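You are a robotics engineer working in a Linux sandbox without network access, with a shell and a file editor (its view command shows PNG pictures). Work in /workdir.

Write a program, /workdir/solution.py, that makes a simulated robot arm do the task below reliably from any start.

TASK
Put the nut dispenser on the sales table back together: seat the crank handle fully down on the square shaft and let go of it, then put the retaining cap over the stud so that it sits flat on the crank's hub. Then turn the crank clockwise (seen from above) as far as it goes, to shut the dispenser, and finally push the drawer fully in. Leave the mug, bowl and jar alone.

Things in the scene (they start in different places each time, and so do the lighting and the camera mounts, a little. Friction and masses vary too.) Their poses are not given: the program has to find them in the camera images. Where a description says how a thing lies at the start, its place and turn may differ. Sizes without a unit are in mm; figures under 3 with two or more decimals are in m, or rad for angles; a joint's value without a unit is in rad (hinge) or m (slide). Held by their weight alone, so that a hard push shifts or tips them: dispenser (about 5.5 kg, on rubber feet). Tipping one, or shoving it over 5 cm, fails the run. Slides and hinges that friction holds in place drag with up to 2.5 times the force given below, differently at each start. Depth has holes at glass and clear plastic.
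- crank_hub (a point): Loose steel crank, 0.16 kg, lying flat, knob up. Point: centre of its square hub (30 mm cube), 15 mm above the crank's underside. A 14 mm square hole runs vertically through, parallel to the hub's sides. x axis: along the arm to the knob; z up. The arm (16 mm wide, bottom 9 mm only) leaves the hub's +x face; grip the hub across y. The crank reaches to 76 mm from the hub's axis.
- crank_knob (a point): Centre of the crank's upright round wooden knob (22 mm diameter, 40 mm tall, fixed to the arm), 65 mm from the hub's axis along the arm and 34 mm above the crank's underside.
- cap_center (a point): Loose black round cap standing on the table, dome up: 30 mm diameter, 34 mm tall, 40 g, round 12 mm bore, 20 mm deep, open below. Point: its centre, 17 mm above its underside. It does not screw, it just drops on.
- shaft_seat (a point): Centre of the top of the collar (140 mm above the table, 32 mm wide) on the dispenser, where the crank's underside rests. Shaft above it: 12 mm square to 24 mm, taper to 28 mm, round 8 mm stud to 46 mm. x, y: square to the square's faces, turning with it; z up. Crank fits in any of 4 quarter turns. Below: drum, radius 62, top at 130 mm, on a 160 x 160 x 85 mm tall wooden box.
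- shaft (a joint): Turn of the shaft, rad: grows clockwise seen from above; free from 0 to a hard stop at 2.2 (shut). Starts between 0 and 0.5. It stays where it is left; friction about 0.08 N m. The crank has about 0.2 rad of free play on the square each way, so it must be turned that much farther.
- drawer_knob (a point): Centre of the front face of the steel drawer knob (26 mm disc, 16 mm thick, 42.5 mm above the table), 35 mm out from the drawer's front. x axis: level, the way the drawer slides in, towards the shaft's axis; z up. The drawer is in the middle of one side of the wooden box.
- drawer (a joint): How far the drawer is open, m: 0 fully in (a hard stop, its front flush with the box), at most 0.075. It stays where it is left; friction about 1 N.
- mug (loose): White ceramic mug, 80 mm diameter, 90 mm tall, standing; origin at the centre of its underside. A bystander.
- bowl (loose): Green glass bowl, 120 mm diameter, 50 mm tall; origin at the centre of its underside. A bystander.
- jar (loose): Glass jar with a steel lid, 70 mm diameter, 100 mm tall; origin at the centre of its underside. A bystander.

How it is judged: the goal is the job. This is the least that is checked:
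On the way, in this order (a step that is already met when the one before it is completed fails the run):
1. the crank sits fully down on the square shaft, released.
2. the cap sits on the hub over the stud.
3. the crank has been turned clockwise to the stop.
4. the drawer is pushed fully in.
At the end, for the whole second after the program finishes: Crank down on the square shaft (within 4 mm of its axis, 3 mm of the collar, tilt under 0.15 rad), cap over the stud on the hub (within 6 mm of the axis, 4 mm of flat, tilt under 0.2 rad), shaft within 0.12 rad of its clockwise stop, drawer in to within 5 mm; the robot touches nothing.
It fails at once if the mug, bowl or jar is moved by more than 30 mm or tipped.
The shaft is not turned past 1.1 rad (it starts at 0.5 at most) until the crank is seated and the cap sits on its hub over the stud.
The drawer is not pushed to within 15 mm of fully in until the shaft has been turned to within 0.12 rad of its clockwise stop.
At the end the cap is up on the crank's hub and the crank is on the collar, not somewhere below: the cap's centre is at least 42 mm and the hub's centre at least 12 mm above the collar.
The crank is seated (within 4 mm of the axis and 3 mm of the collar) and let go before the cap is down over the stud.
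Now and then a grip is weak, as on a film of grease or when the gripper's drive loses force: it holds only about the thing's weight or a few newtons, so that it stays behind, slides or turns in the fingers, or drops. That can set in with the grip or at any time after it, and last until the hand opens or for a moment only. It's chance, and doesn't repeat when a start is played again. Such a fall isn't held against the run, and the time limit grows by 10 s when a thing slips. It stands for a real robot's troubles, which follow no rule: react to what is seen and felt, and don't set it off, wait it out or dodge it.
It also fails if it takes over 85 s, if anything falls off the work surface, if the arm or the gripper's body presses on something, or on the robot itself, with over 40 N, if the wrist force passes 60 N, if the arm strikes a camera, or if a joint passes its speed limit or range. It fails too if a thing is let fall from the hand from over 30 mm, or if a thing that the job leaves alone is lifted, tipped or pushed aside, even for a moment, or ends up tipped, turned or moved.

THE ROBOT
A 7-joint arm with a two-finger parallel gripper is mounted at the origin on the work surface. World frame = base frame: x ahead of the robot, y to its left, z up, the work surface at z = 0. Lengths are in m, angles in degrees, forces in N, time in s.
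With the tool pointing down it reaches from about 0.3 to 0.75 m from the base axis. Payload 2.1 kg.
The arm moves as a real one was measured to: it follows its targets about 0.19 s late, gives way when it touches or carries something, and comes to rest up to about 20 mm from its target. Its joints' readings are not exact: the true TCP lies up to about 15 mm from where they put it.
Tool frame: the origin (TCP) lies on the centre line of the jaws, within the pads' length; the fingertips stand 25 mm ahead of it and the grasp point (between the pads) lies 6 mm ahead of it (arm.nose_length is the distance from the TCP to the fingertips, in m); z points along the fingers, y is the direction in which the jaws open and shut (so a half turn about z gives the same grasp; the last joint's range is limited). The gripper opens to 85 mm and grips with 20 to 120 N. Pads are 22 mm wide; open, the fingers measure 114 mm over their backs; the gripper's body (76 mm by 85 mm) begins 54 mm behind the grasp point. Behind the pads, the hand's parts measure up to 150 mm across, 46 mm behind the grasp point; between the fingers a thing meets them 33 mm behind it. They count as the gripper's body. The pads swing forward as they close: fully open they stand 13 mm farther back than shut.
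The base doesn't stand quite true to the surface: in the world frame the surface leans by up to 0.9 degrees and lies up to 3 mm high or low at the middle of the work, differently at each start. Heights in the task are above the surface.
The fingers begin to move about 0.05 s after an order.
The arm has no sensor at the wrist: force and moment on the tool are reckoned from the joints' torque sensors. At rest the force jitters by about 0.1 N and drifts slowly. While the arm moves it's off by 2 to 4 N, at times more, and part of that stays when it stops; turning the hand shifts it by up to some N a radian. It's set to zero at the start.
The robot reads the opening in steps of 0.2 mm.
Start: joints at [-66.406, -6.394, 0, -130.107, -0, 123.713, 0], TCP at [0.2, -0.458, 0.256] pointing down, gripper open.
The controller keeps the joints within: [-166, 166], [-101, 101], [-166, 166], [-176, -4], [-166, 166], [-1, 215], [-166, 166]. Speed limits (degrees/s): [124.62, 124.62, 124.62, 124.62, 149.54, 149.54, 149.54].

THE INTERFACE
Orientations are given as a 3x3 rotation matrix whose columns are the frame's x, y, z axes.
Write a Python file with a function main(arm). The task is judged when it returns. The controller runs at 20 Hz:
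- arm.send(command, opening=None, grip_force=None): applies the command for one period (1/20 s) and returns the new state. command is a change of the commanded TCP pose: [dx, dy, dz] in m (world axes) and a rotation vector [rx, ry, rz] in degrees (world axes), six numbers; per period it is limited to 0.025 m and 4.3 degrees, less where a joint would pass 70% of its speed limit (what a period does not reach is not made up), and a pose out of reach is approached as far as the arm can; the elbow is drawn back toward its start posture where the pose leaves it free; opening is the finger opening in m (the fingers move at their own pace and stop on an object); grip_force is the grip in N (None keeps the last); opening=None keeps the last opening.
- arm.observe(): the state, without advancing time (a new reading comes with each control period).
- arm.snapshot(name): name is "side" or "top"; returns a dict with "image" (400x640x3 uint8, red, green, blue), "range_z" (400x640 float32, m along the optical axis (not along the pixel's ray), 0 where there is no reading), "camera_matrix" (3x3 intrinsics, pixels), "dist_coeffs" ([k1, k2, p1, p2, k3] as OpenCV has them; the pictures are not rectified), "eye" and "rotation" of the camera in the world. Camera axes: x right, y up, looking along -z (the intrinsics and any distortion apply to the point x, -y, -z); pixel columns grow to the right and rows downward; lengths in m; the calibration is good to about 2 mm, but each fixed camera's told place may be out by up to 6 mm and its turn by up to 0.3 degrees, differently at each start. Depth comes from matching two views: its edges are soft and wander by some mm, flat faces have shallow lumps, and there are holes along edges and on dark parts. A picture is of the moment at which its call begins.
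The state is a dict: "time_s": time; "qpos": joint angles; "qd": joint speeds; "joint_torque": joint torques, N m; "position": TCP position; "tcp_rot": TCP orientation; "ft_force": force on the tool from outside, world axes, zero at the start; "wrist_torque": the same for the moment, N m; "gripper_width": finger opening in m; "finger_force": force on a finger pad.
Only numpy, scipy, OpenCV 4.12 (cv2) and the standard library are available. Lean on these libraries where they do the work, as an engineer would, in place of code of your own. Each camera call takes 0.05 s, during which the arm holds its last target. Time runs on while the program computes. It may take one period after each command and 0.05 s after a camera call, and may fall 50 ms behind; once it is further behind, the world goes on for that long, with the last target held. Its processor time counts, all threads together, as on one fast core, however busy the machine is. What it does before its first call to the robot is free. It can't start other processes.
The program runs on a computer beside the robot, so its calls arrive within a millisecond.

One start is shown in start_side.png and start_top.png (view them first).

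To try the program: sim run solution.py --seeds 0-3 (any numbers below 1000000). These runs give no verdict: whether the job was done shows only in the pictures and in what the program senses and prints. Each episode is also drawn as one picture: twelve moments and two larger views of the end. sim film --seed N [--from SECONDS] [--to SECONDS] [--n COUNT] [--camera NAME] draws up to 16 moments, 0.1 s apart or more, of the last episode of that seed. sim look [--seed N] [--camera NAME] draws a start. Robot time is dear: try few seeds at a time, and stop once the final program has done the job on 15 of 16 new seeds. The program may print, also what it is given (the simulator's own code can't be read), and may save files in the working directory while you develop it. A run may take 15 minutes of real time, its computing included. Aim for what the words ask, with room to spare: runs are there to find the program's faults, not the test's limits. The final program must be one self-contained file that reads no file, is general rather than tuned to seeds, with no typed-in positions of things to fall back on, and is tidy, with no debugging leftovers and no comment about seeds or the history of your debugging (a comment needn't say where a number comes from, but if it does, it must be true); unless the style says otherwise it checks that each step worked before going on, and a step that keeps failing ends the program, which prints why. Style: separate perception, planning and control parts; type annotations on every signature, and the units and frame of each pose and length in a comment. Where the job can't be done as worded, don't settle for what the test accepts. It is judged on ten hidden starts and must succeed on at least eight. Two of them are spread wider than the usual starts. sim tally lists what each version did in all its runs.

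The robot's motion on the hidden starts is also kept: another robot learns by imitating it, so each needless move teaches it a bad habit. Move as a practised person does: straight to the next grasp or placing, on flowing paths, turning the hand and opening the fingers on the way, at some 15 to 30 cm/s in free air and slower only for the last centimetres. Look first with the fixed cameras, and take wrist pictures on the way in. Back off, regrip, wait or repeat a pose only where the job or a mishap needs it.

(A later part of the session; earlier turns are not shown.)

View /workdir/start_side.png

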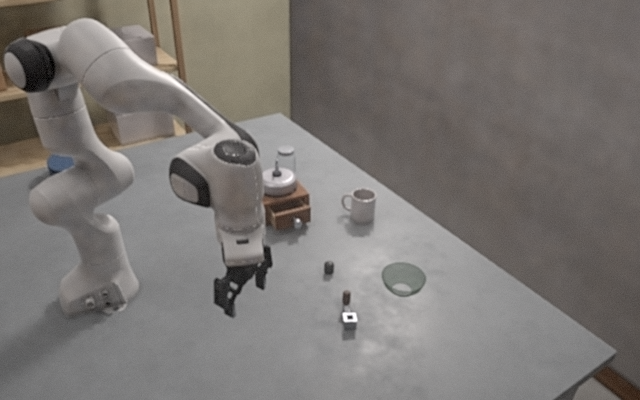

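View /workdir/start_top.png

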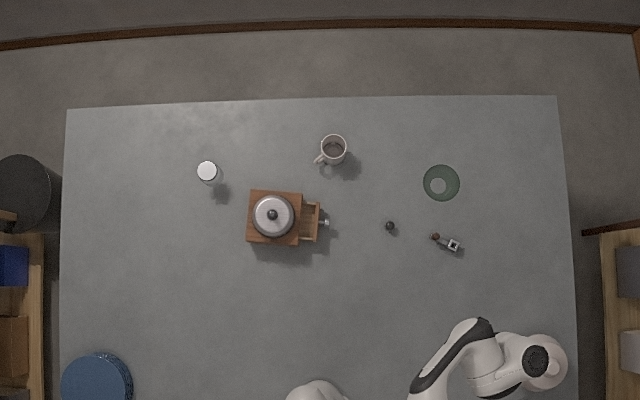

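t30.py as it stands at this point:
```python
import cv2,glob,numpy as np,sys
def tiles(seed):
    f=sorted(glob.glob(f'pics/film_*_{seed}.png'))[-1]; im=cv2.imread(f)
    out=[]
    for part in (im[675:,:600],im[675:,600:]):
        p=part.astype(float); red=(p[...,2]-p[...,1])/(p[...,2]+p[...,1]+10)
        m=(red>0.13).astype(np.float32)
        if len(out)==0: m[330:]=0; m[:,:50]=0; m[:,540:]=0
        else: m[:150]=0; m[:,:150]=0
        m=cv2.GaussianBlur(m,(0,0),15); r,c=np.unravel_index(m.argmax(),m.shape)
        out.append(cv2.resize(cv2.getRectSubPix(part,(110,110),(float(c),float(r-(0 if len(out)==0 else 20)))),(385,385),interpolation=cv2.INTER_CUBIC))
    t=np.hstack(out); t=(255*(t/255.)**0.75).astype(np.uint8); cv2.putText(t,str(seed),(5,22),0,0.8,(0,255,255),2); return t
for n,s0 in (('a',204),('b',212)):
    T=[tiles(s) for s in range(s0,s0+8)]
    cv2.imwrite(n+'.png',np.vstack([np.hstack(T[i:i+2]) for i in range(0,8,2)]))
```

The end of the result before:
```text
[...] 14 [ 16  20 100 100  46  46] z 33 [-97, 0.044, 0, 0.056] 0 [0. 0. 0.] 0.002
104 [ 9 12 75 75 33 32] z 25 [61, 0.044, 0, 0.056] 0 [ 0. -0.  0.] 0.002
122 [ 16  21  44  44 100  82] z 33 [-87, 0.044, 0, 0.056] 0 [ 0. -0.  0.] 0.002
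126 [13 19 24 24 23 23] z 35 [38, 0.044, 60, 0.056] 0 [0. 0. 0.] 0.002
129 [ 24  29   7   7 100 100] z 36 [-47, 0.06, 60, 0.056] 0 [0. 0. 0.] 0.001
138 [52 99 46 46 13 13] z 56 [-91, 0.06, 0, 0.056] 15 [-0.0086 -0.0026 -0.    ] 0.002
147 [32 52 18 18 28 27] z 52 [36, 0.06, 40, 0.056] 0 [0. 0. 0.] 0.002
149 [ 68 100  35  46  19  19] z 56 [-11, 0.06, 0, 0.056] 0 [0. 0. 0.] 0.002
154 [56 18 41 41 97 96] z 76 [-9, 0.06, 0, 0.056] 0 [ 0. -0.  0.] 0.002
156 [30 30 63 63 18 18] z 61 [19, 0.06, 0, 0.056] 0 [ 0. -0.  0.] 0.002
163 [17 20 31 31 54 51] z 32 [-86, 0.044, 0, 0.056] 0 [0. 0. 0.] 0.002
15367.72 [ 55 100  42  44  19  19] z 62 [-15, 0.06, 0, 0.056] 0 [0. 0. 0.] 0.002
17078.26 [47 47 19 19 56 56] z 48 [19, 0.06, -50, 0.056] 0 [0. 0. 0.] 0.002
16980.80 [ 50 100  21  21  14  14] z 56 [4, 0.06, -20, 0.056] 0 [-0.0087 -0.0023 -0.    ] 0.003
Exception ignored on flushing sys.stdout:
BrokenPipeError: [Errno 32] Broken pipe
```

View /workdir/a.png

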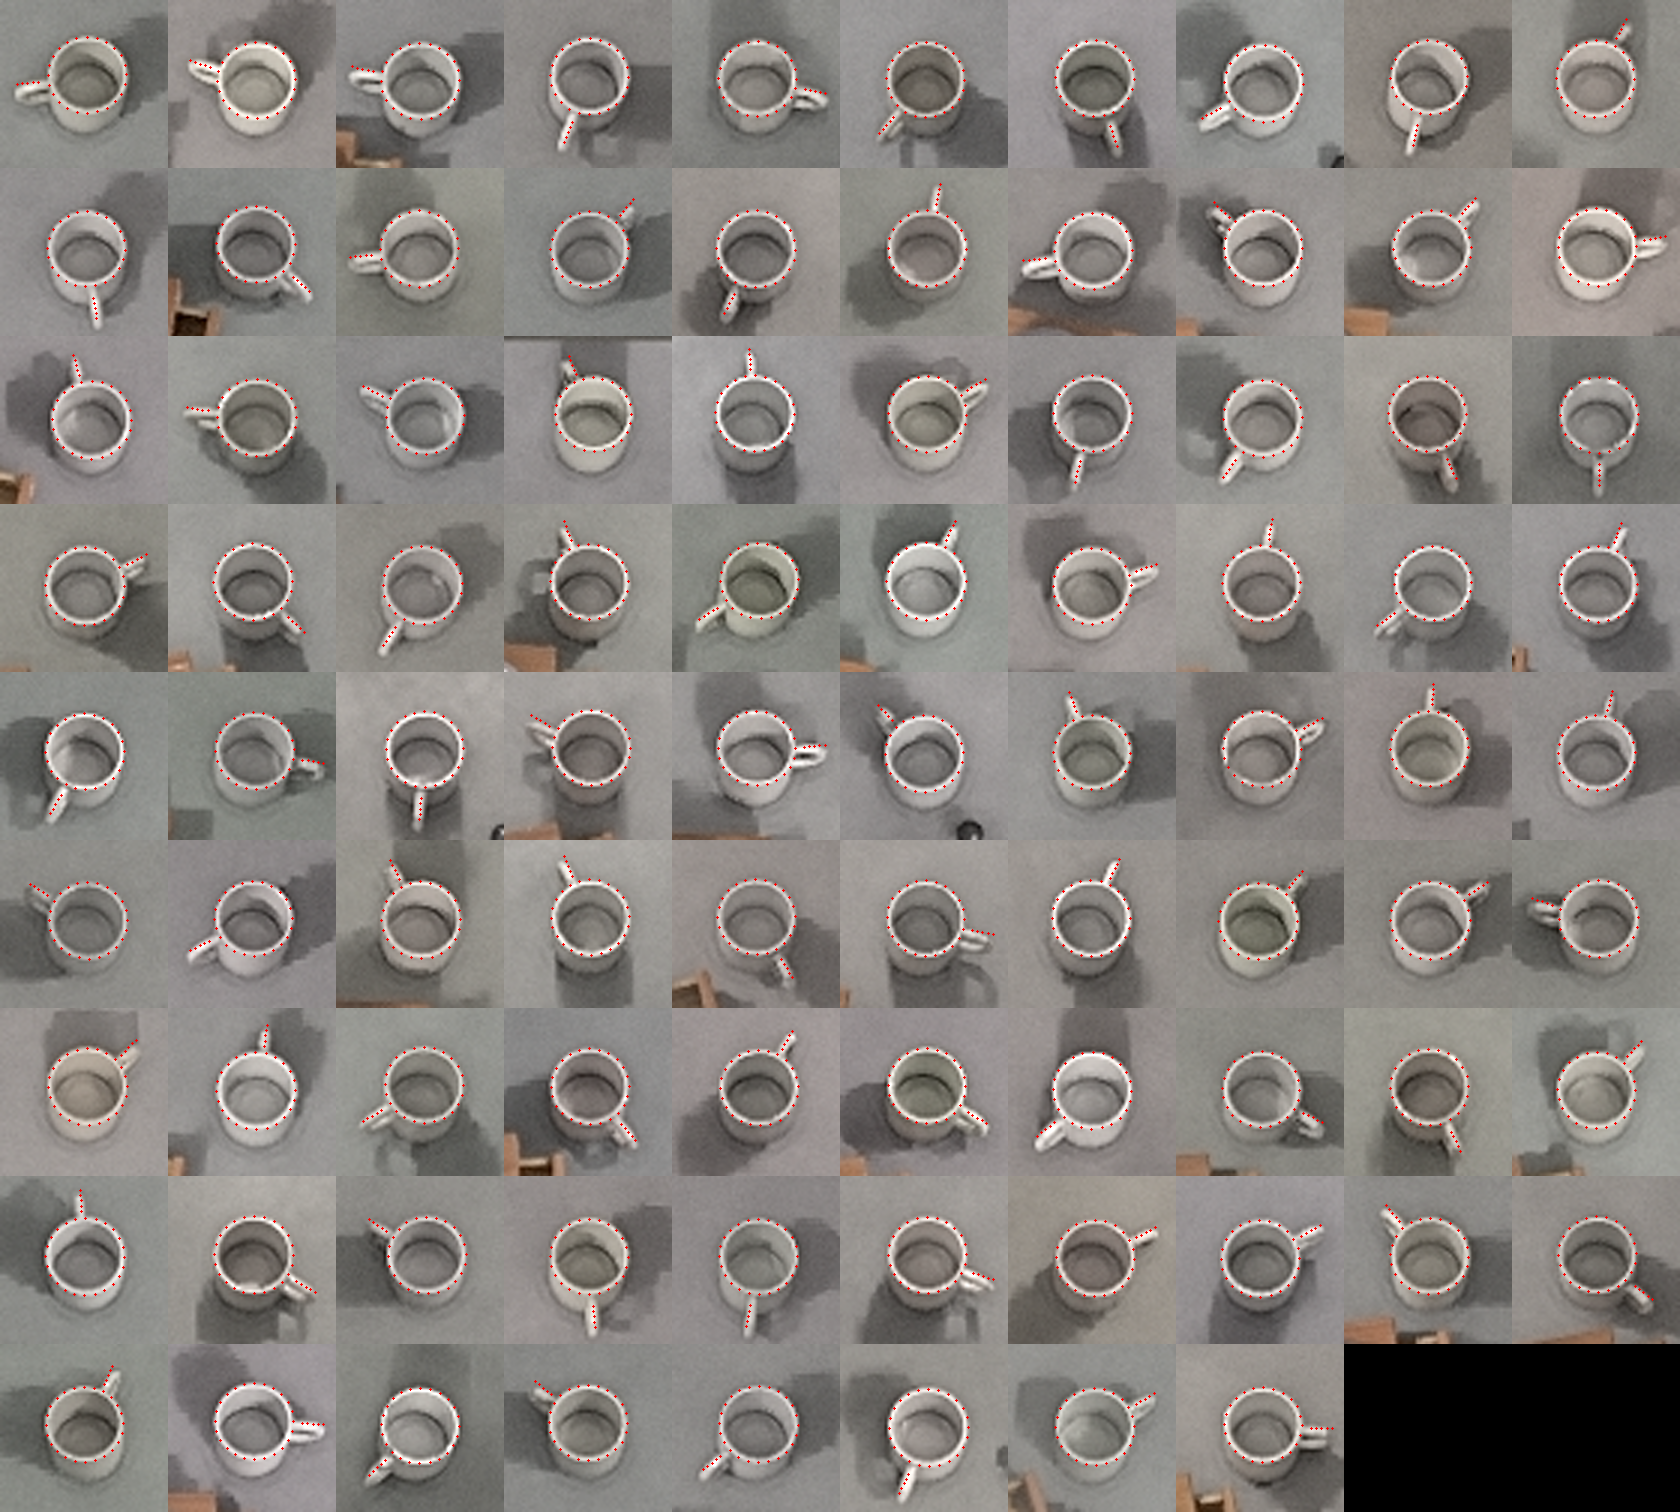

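```bash
cd /workdir && for s in 217 129 138 104 219; do sim run devrun.py --seeds $s | grep -v "drawn\|survey\|extra\|1 run"; done; sim tally | tail -1
```

```text
seed 217: ran (27.07 s, 0.12 s of it while the program computed)
  peaks (forces smoothed over 0.04 s; joint_speed as a share of its limit): {'wrist_N': 8.72, 'joint_speed': 0.45}
  printed:
      3.1 grip 0.029 [0.0004 0.0002 0.0324]
      7.5 inside [-0.0001 -0.0013  0.    ] 0.0
      8.9 down  [-0.0003 -0.0026 -0.0017] search 0.0 twist 0.0 held [0.0002 0.     0.031  0.0065]
     12.7 grip 0.0276 [0.0017 0.0001 0.0342]
     16.6 inside [ 0.0006 -0.0017  0.    ] 0.0
     17.2 down  [ 0.0007 -0.0006 -0.0021] search 0.0 twist 0.0 held [0.0023 0.     0.0346 0.    ]
     21.3 stop -0.2037 -0.4998 6.4293
     24.9 shut 0.0015 -0.0181 7.1738 -0.0 [0. 0. 0.]
    Done: the crank and the cap are on, the dispenser is shut and the drawer is in.
    data/r17373.84.pkl
seed 129: ran (25.57 s, 0.12 s of it while the program computed)
  peaks (forces smoothed over 0.04 s; joint_speed as a share of its limit): {'wrist_N': 8.74, 'joint_speed': 0.54}
  printed:
      2.9 grip 0.029 [ 0.0001 -0.0001  0.0325]
      6.8 inside [-0.0003 -0.0007 -0.    ] 0.0
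      8.1 down  [-0.0009 -0.001  -0.0013] search 0.0 twist 0.0 held [ 0.0009  0.      0.0333 -0.0043]
     11.4 grip 0.0278 [0.0008 0.     0.0341]
     15.0 inside [-0.     -0.0008 -0.    ] 0.0
     15.5 down  [0.0008 0.0004 0.    ] search 0.0 twist 0.0 held [ 0.0008 -0.      0.0314  0.    ]
     19.6 stop -0.2157 -0.5314 6.5367
     23.4 shut -0.0006 -0.017 7.1517 -0.0 [0. 0. 0.]
    Done: the crank and the cap are on, the dispenser is shut and the drawer is in.
    data/r17401.72.pkl
seed 138: ran (26.92 s, 0.12 s of it while the program computed)
  peaks (forces smoothed over 0.04 s; joint_speed as a share of its limit): {'wrist_N': 8.9, 'joint_speed': 0.56}
  printed:
      2.8 grip 0.029 [0.0007 0.0002 0.0325]
      7.1 inside [-0.0003 -0.0015  0.    ] 0.0
      9.8 down  [-0.0017 -0.0009 -0.0019] search 0.0 twist 1.2 held [ 0.0007  0.      0.0334 -0.0041]
     13.2 grip 0.0276 [0.0011 0.0004 0.0342]
     16.7 inside [ 0.0001 -0.0004  0.    ] 0.0
     17.2 down  [ 0.0008 -0.0004 -0.0004] search 0.0 twist 0.0 held [ 0.0009 -0.      0.0314  0.    ]
     21.3 stop -0.2656 -0.5784 6.5582
     24.7 shut 0.0001 -0.0185 6.7365 0.2618 [-0.0086 -0.0026 -0.    ]
    Done: the crank and the cap are on, the dispenser is shut and the drawer is in.
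    data/r17430.65.pkl
seed 104: ran (27.63 s, 0.13 s of it while the program computed)
  peaks (forces smoothed over 0.04 s; joint_speed as a share of its limit): {'wrist_N': 9.35, 'joint_speed': 0.46}
  printed:
      3.4 grip 0.029 [0.001  0.001  0.0321]
      7.6 inside [-0.0001 -0.001  -0.    ] 0.0
      9.1 down  [ 0.0002 -0.0009 -0.0011] search 0.0 twist 0.0 held [-0.0004  0.0001  0.0319  0.0052]
     12.7 grip 0.0281 [0.0008 0.0004 0.0342]
     16.4 inside [ 0.0004 -0.0011 -0.    ] 0.0
     17.2 down  [ 0.0008 -0.0009 -0.0009] search 0.0 twist 0.0 held [ 0.0006 -0.      0.0329  0.    ]
     21.6 stop -0.2719 -0.6952 6.3763
     25.4 shut 0.0001 -0.0215 6.7252 -0.0 [ 0. -0.  0.]
    Done: the crank and the cap are on, the dispenser is shut and the drawer is in.
    data/r17462.84.pkl
seed 219: ran (26.06 s, 0.11 s of it while the program computed)
  peaks (forces smoothed over 0.04 s; joint_speed as a share of its limit): {'wrist_N': 8.66, 'joint_speed': 0.42}
  printed:
      2.8 grip 0.029 [0.0006 0.0003 0.0321]
      7.2 inside [-0.0001 -0.0009 -0.    ] 0.0
      8.4 down  [-0.0004 -0.001  -0.0004] search 0.0 twist 0.0 held [ 0.0003 -0.      0.0323 -0.0002]
     12.1 grip 0.0274 [0.0014 0.0008 0.0343]
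     15.7 inside [-0.0001 -0.0006 -0.    ] 0.0
     16.2 down  [ 0.0008 -0.0006 -0.0005] search 0.0 twist 0.0 held [ 0.0022 -0.      0.033   0.    ]
     20.4 stop -0.2234 -0.5319 6.4851
     23.9 shut -0.0003 -0.0207 6.886 0.0 [-0.0087 -0.0023 -0.    ]
    Done: the crank and the cap are on, the dispenser is shut and the drawer is in.
    data/r17494.53.pkl
The program as it stands hasn't run.
```

```bash
cd /workdir && sim tally | tail -3; grep -c -i "dbg\|self\.mug" solution.py; md5sum solution.py; sim run solution.py --seeds 220-227 | grep -v "drawn\|printed:"; sim tally | tail -1
```

```text
version 17, devrun.py: 3 runs, on seeds 215,217,219; peak wrist force 10 N, highest fall 0 mm, largest shift of a thing to be left alone 1 mm
version 18, devrun.py: 5 runs, on seeds 104,129,138,217,219; peak wrist force 9 N, highest fall 0 mm, largest shift of a thing to be left alone 0 mm
The program as it stands hasn't run.
0
333c4fe9644367cb2630f4f85386d27e  solution.py
seed 220: ran (24.37 s, 0.12 s of it while the program computed)
  peaks (forces smoothed over 0.04 s; joint_speed as a share of its limit): {'wrist_N': 9.24, 'joint_speed': 0.47}
    Done: the crank and the cap are on, the dispenser is shut and the drawer is in.
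seed 221: ran (26.96 s, 0.11 s of it while the program computed)
  peaks (forces smoothed over 0.04 s; joint_speed as a share of its limit): {'wrist_N': 9.21, 'joint_speed': 0.47}
    At 12.6 s, attempt 1 to put the cap on: the grip on the cap fell to 31 N.
    Done: the crank and the cap are on, the dispenser is shut and the drawer is in.
seed 222: ran (27.65 s, 0.15 s of it while the program computed)
  peaks (forces smoothed over 0.04 s; joint_speed as a share of its limit): {'wrist_N': 11.77, 'joint_speed': 0.53}
    Done: the crank and the cap are on, the dispenser is shut and the drawer is in.
seed 223: ran (26.75 s, 0.15 s of it while the program computed)
  peaks (forces smoothed over 0.04 s; joint_speed as a share of its limit): {'wrist_N': 8.98, 'joint_speed': 0.45}
    Done: the crank and the cap are on, the dispenser is shut and the drawer is in.
seed 224: ran (27.07 s, 0.12 s of it while the program computed)
  peaks (forces smoothed over 0.04 s; joint_speed as a share of its limit): {'wrist_N': 9.02, 'joint_speed': 0.45}
    Done: the crank and the cap are on, the dispenser is shut and the drawer is in.
seed 225: ran (27.57 s, 0.12 s of it while the program computed)
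  peaks (forces smoothed over 0.04 s; joint_speed as a share of its limit): {'wrist_N': 9.36, 'joint_speed': 0.46}
    Done: the crank and the cap are on, the dispenser is shut and the drawer is in.
seed 226: ran (27.87 s, 0.12 s of it while the program computed)
  peaks (forces smoothed over 0.04 s; joint_speed as a share of its limit): {'wrist_N': 8.63, 'joint_speed': 0.55}
    Done: the crank and the cap are on, the dispenser is shut and the drawer is in.
seed 227: ran (25.73 s, 0.13 s of it while the program computed)
  peaks (forces smoothed over 0.04 s; joint_speed as a share of its limit): {'wrist_N': 8.49, 'joint_speed': 0.51}
    Done: the crank and the cap are on, the dispenser is shut and the drawer is in.
8 run
version 19, solution.py as it stands: 8 runs, on seeds 220-227; peak wrist force 12 N, highest fall 0 mm, largest shift of a thing to be left alone 0 mm
```

```bash
cd /workdir && sim run solution.py --seeds 228-235 | grep -v "drawn\|printed:"; sim tally | tail -1
cat > t30.py <<'E'
import cv2,glob,numpy as np
def tiles(seed):
    im=cv2.imread(sorted(glob.glob(f'pics/film_*_{seed}.png'))[-1]); out=[]
    for part,(r0,r1,c0,c1) in ((im[675:,:600],(180,330,130,340)),(im[675:,600:],(160,320,180,360))):
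        p=part.astype(float); red=(p[...,2]-p[...,1])/(p[...,2]+p[...,1]+10); m=np.zeros(red.shape,np.float32)
        m[r0:r1,c0:c1]=np.clip(red[r0:r1,c0:c1]-np.median(red[r0:r1,c0:c1])-.05,0,.1)
        m=cv2.GaussianBlur(m,(0,0),18); r,c=np.unravel_index(m.argmax(),m.shape)
        out.append(cv2.resize(cv2.getRectSubPix(part,(110,110),(float(c+10),float(r-20*len(out)))),(385,385),interpolation=cv2.INTER_CUBIC))
    t=np.hstack(out); t=(255*(t/255.)**0.75).astype(np.uint8); cv2.putText(t,str(seed),(5,22),0,0.8,(0,255,255),2); return t
for n,s0 in (('a',220),('b',228)):
    T=[tiles(s) for s in range(s0,s0+8)]
    cv2.imwrite(n+'.png',np.vstack([np.hstack(T[i:i+2]) for i in range(0,8,2)]))
E
python3 t30.py
```

View /workdir/a.png

View /workdir/b.png

```text
seed 228: ran (25.42 s, 0.17 s of it while the program computed)
  peaks (forces smoothed over 0.04 s; joint_speed as a share of its limit): {'wrist_N': 8.01, 'joint_speed': 0.47}
    Done: the crank and the cap are on, the dispenser is shut and the drawer is in.
seed 229: ran (28.14 s, 0.14 s of it while the program computed)
  peaks (forces smoothed over 0.04 s; joint_speed as a share of its limit): {'wrist_N': 10.54, 'joint_speed': 0.47}
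    Done: the crank and the cap are on, the dispenser is shut and the drawer is in.
seed 230: ran (27.72 s, 0.12 s of it while the program computed)
  peaks (forces smoothed over 0.04 s; joint_speed as a share of its limit): {'wrist_N': 9.18, 'joint_speed': 0.46}
    Done: the crank and the cap are on, the dispenser is shut and the drawer is in.
seed 231: ran (25.32 s, 0.12 s of it while the program computed)
  peaks (forces smoothed over 0.04 s; joint_speed as a share of its limit): {'wrist_N': 8.56, 'joint_speed': 0.44}
    Done: the crank and the cap are on, the dispenser is shut and the drawer is in.
seed 232: ran (26.77 s, 0.12 s of it while the program computed)
  peaks (forces smoothed over 0.04 s; joint_speed as a share of its limit): {'wrist_N': 9.17, 'joint_speed': 0.44}
    Done: the crank and the cap are on, the dispenser is shut and the drawer is in.
seed 233: ran (26.14 s, 0.14 s of it while the program computed)
  peaks (forces smoothed over 0.04 s; joint_speed as a share of its limit): {'wrist_N': 8.83, 'joint_speed': 0.48}
    Done: the crank and the cap are on, the dispenser is shut and the drawer is in.
seed 234: ran (26.22 s, 0.12 s of it while the program computed)
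  peaks (forces smoothed over 0.04 s; joint_speed as a share of its limit): {'wrist_N': 8.43, 'joint_speed': 0.52}
    Done: the crank and the cap are on, the dispenser is shut and the drawer is in.
seed 235: ran (27.31 s, 0.11 s of it while the program computed)
  peaks (forces smoothed over 0.04 s; joint_speed as a share of its limit): {'wrist_N': 9.42, 'joint_speed': 0.59}
    Done: the crank and the cap are on, the dispenser is shut and the drawer is in.
8 run
version 19, solution.py as it stands: 16 runs, on seeds 220-235; peak wrist force 12 N, highest fall 0 mm, largest shift of a thing to be left alone 0 mm
```

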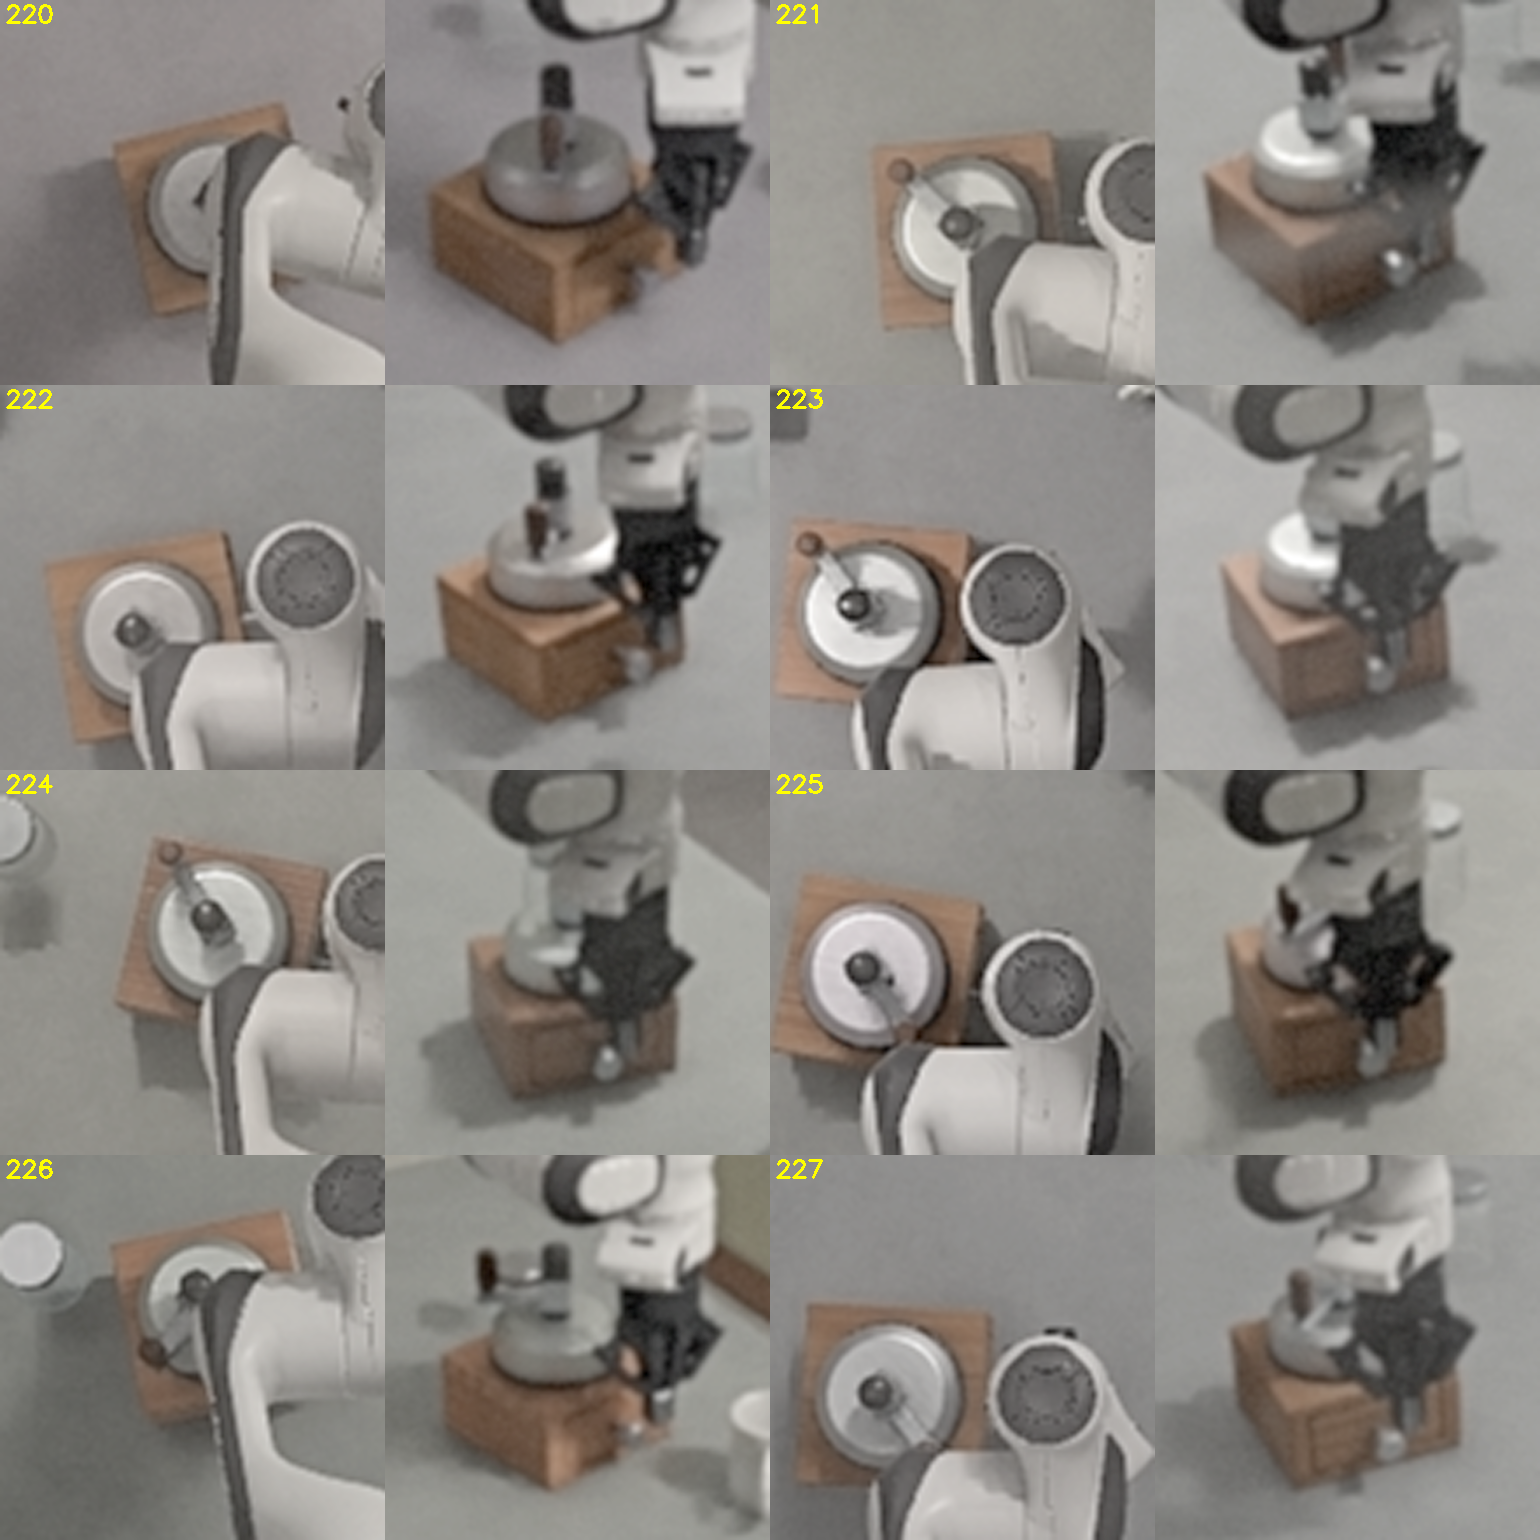

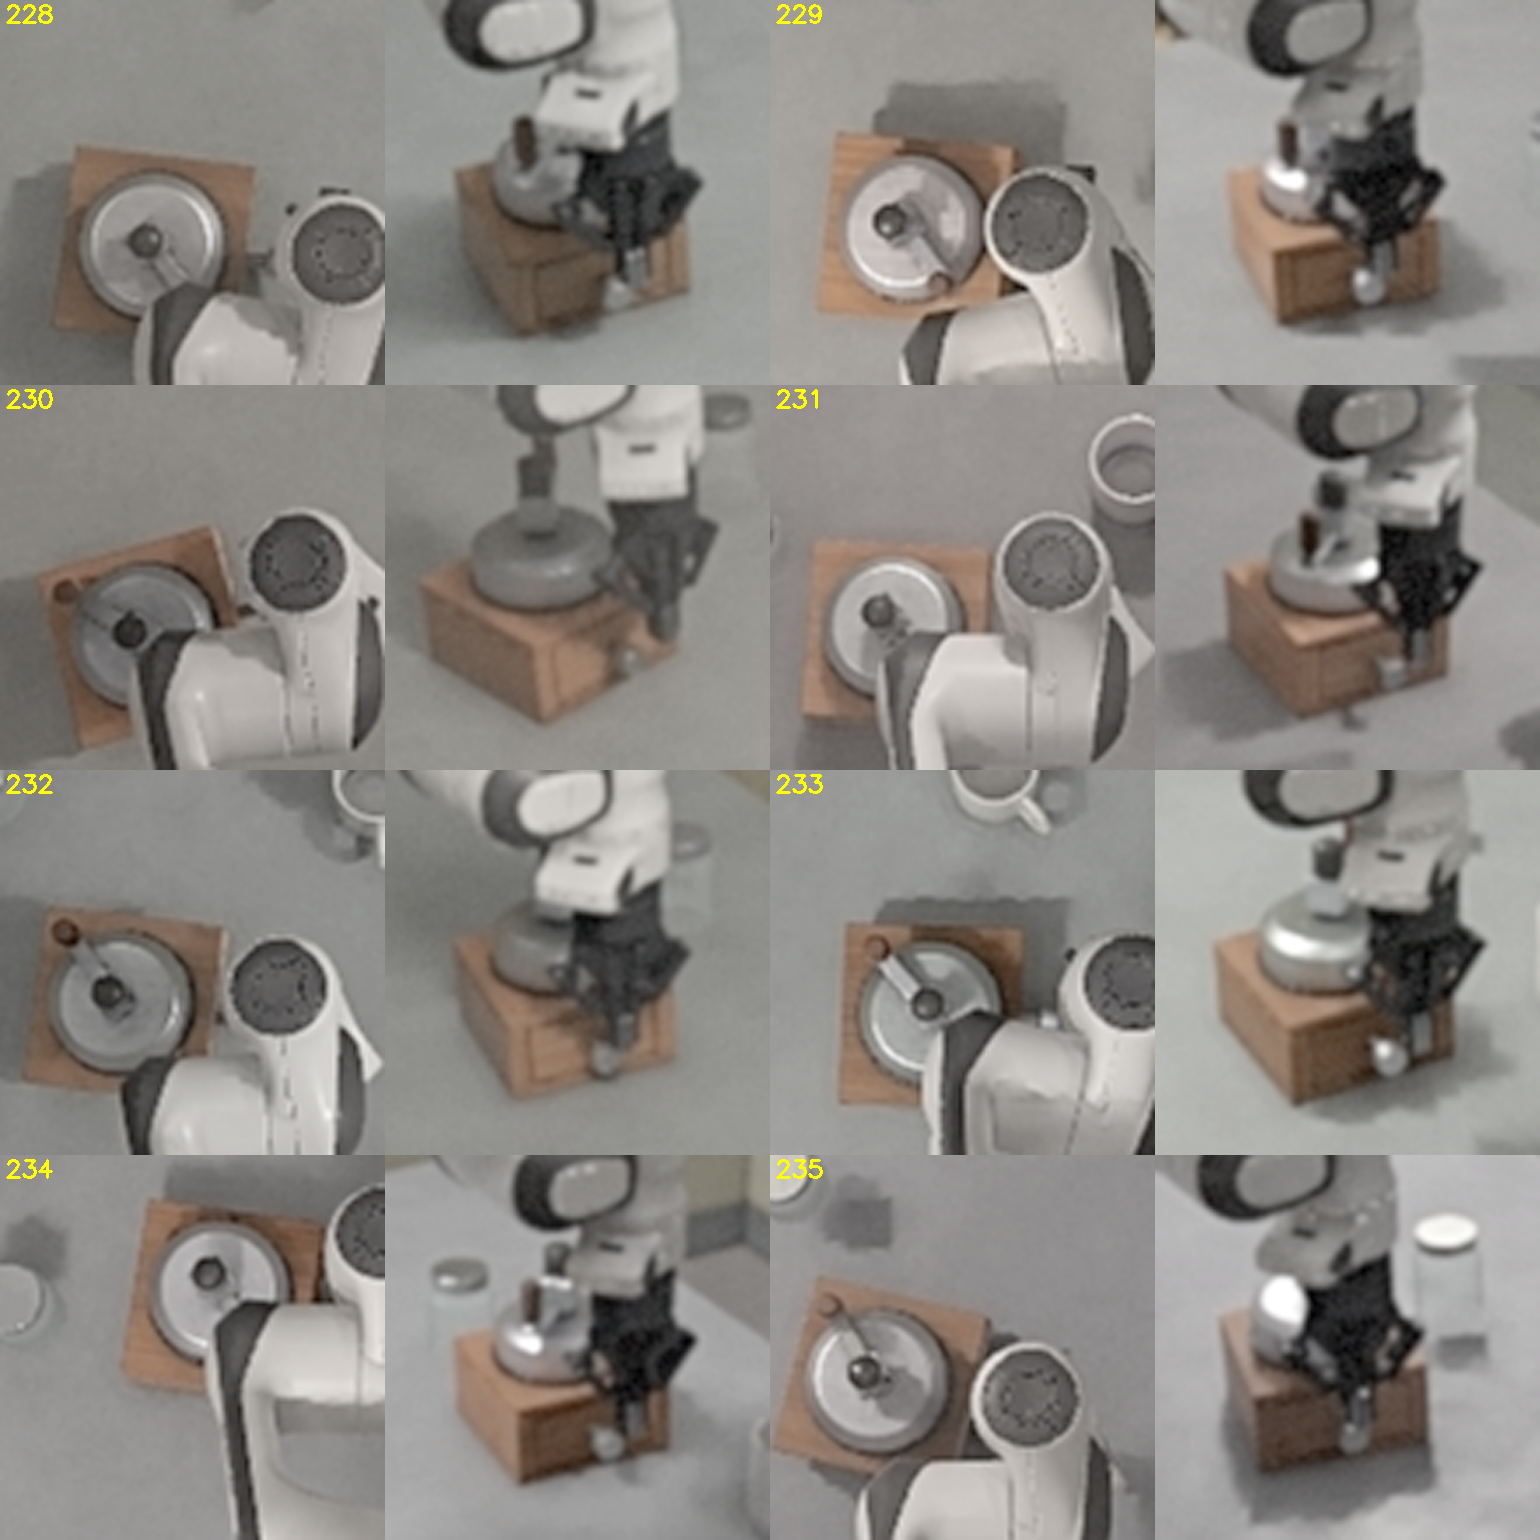

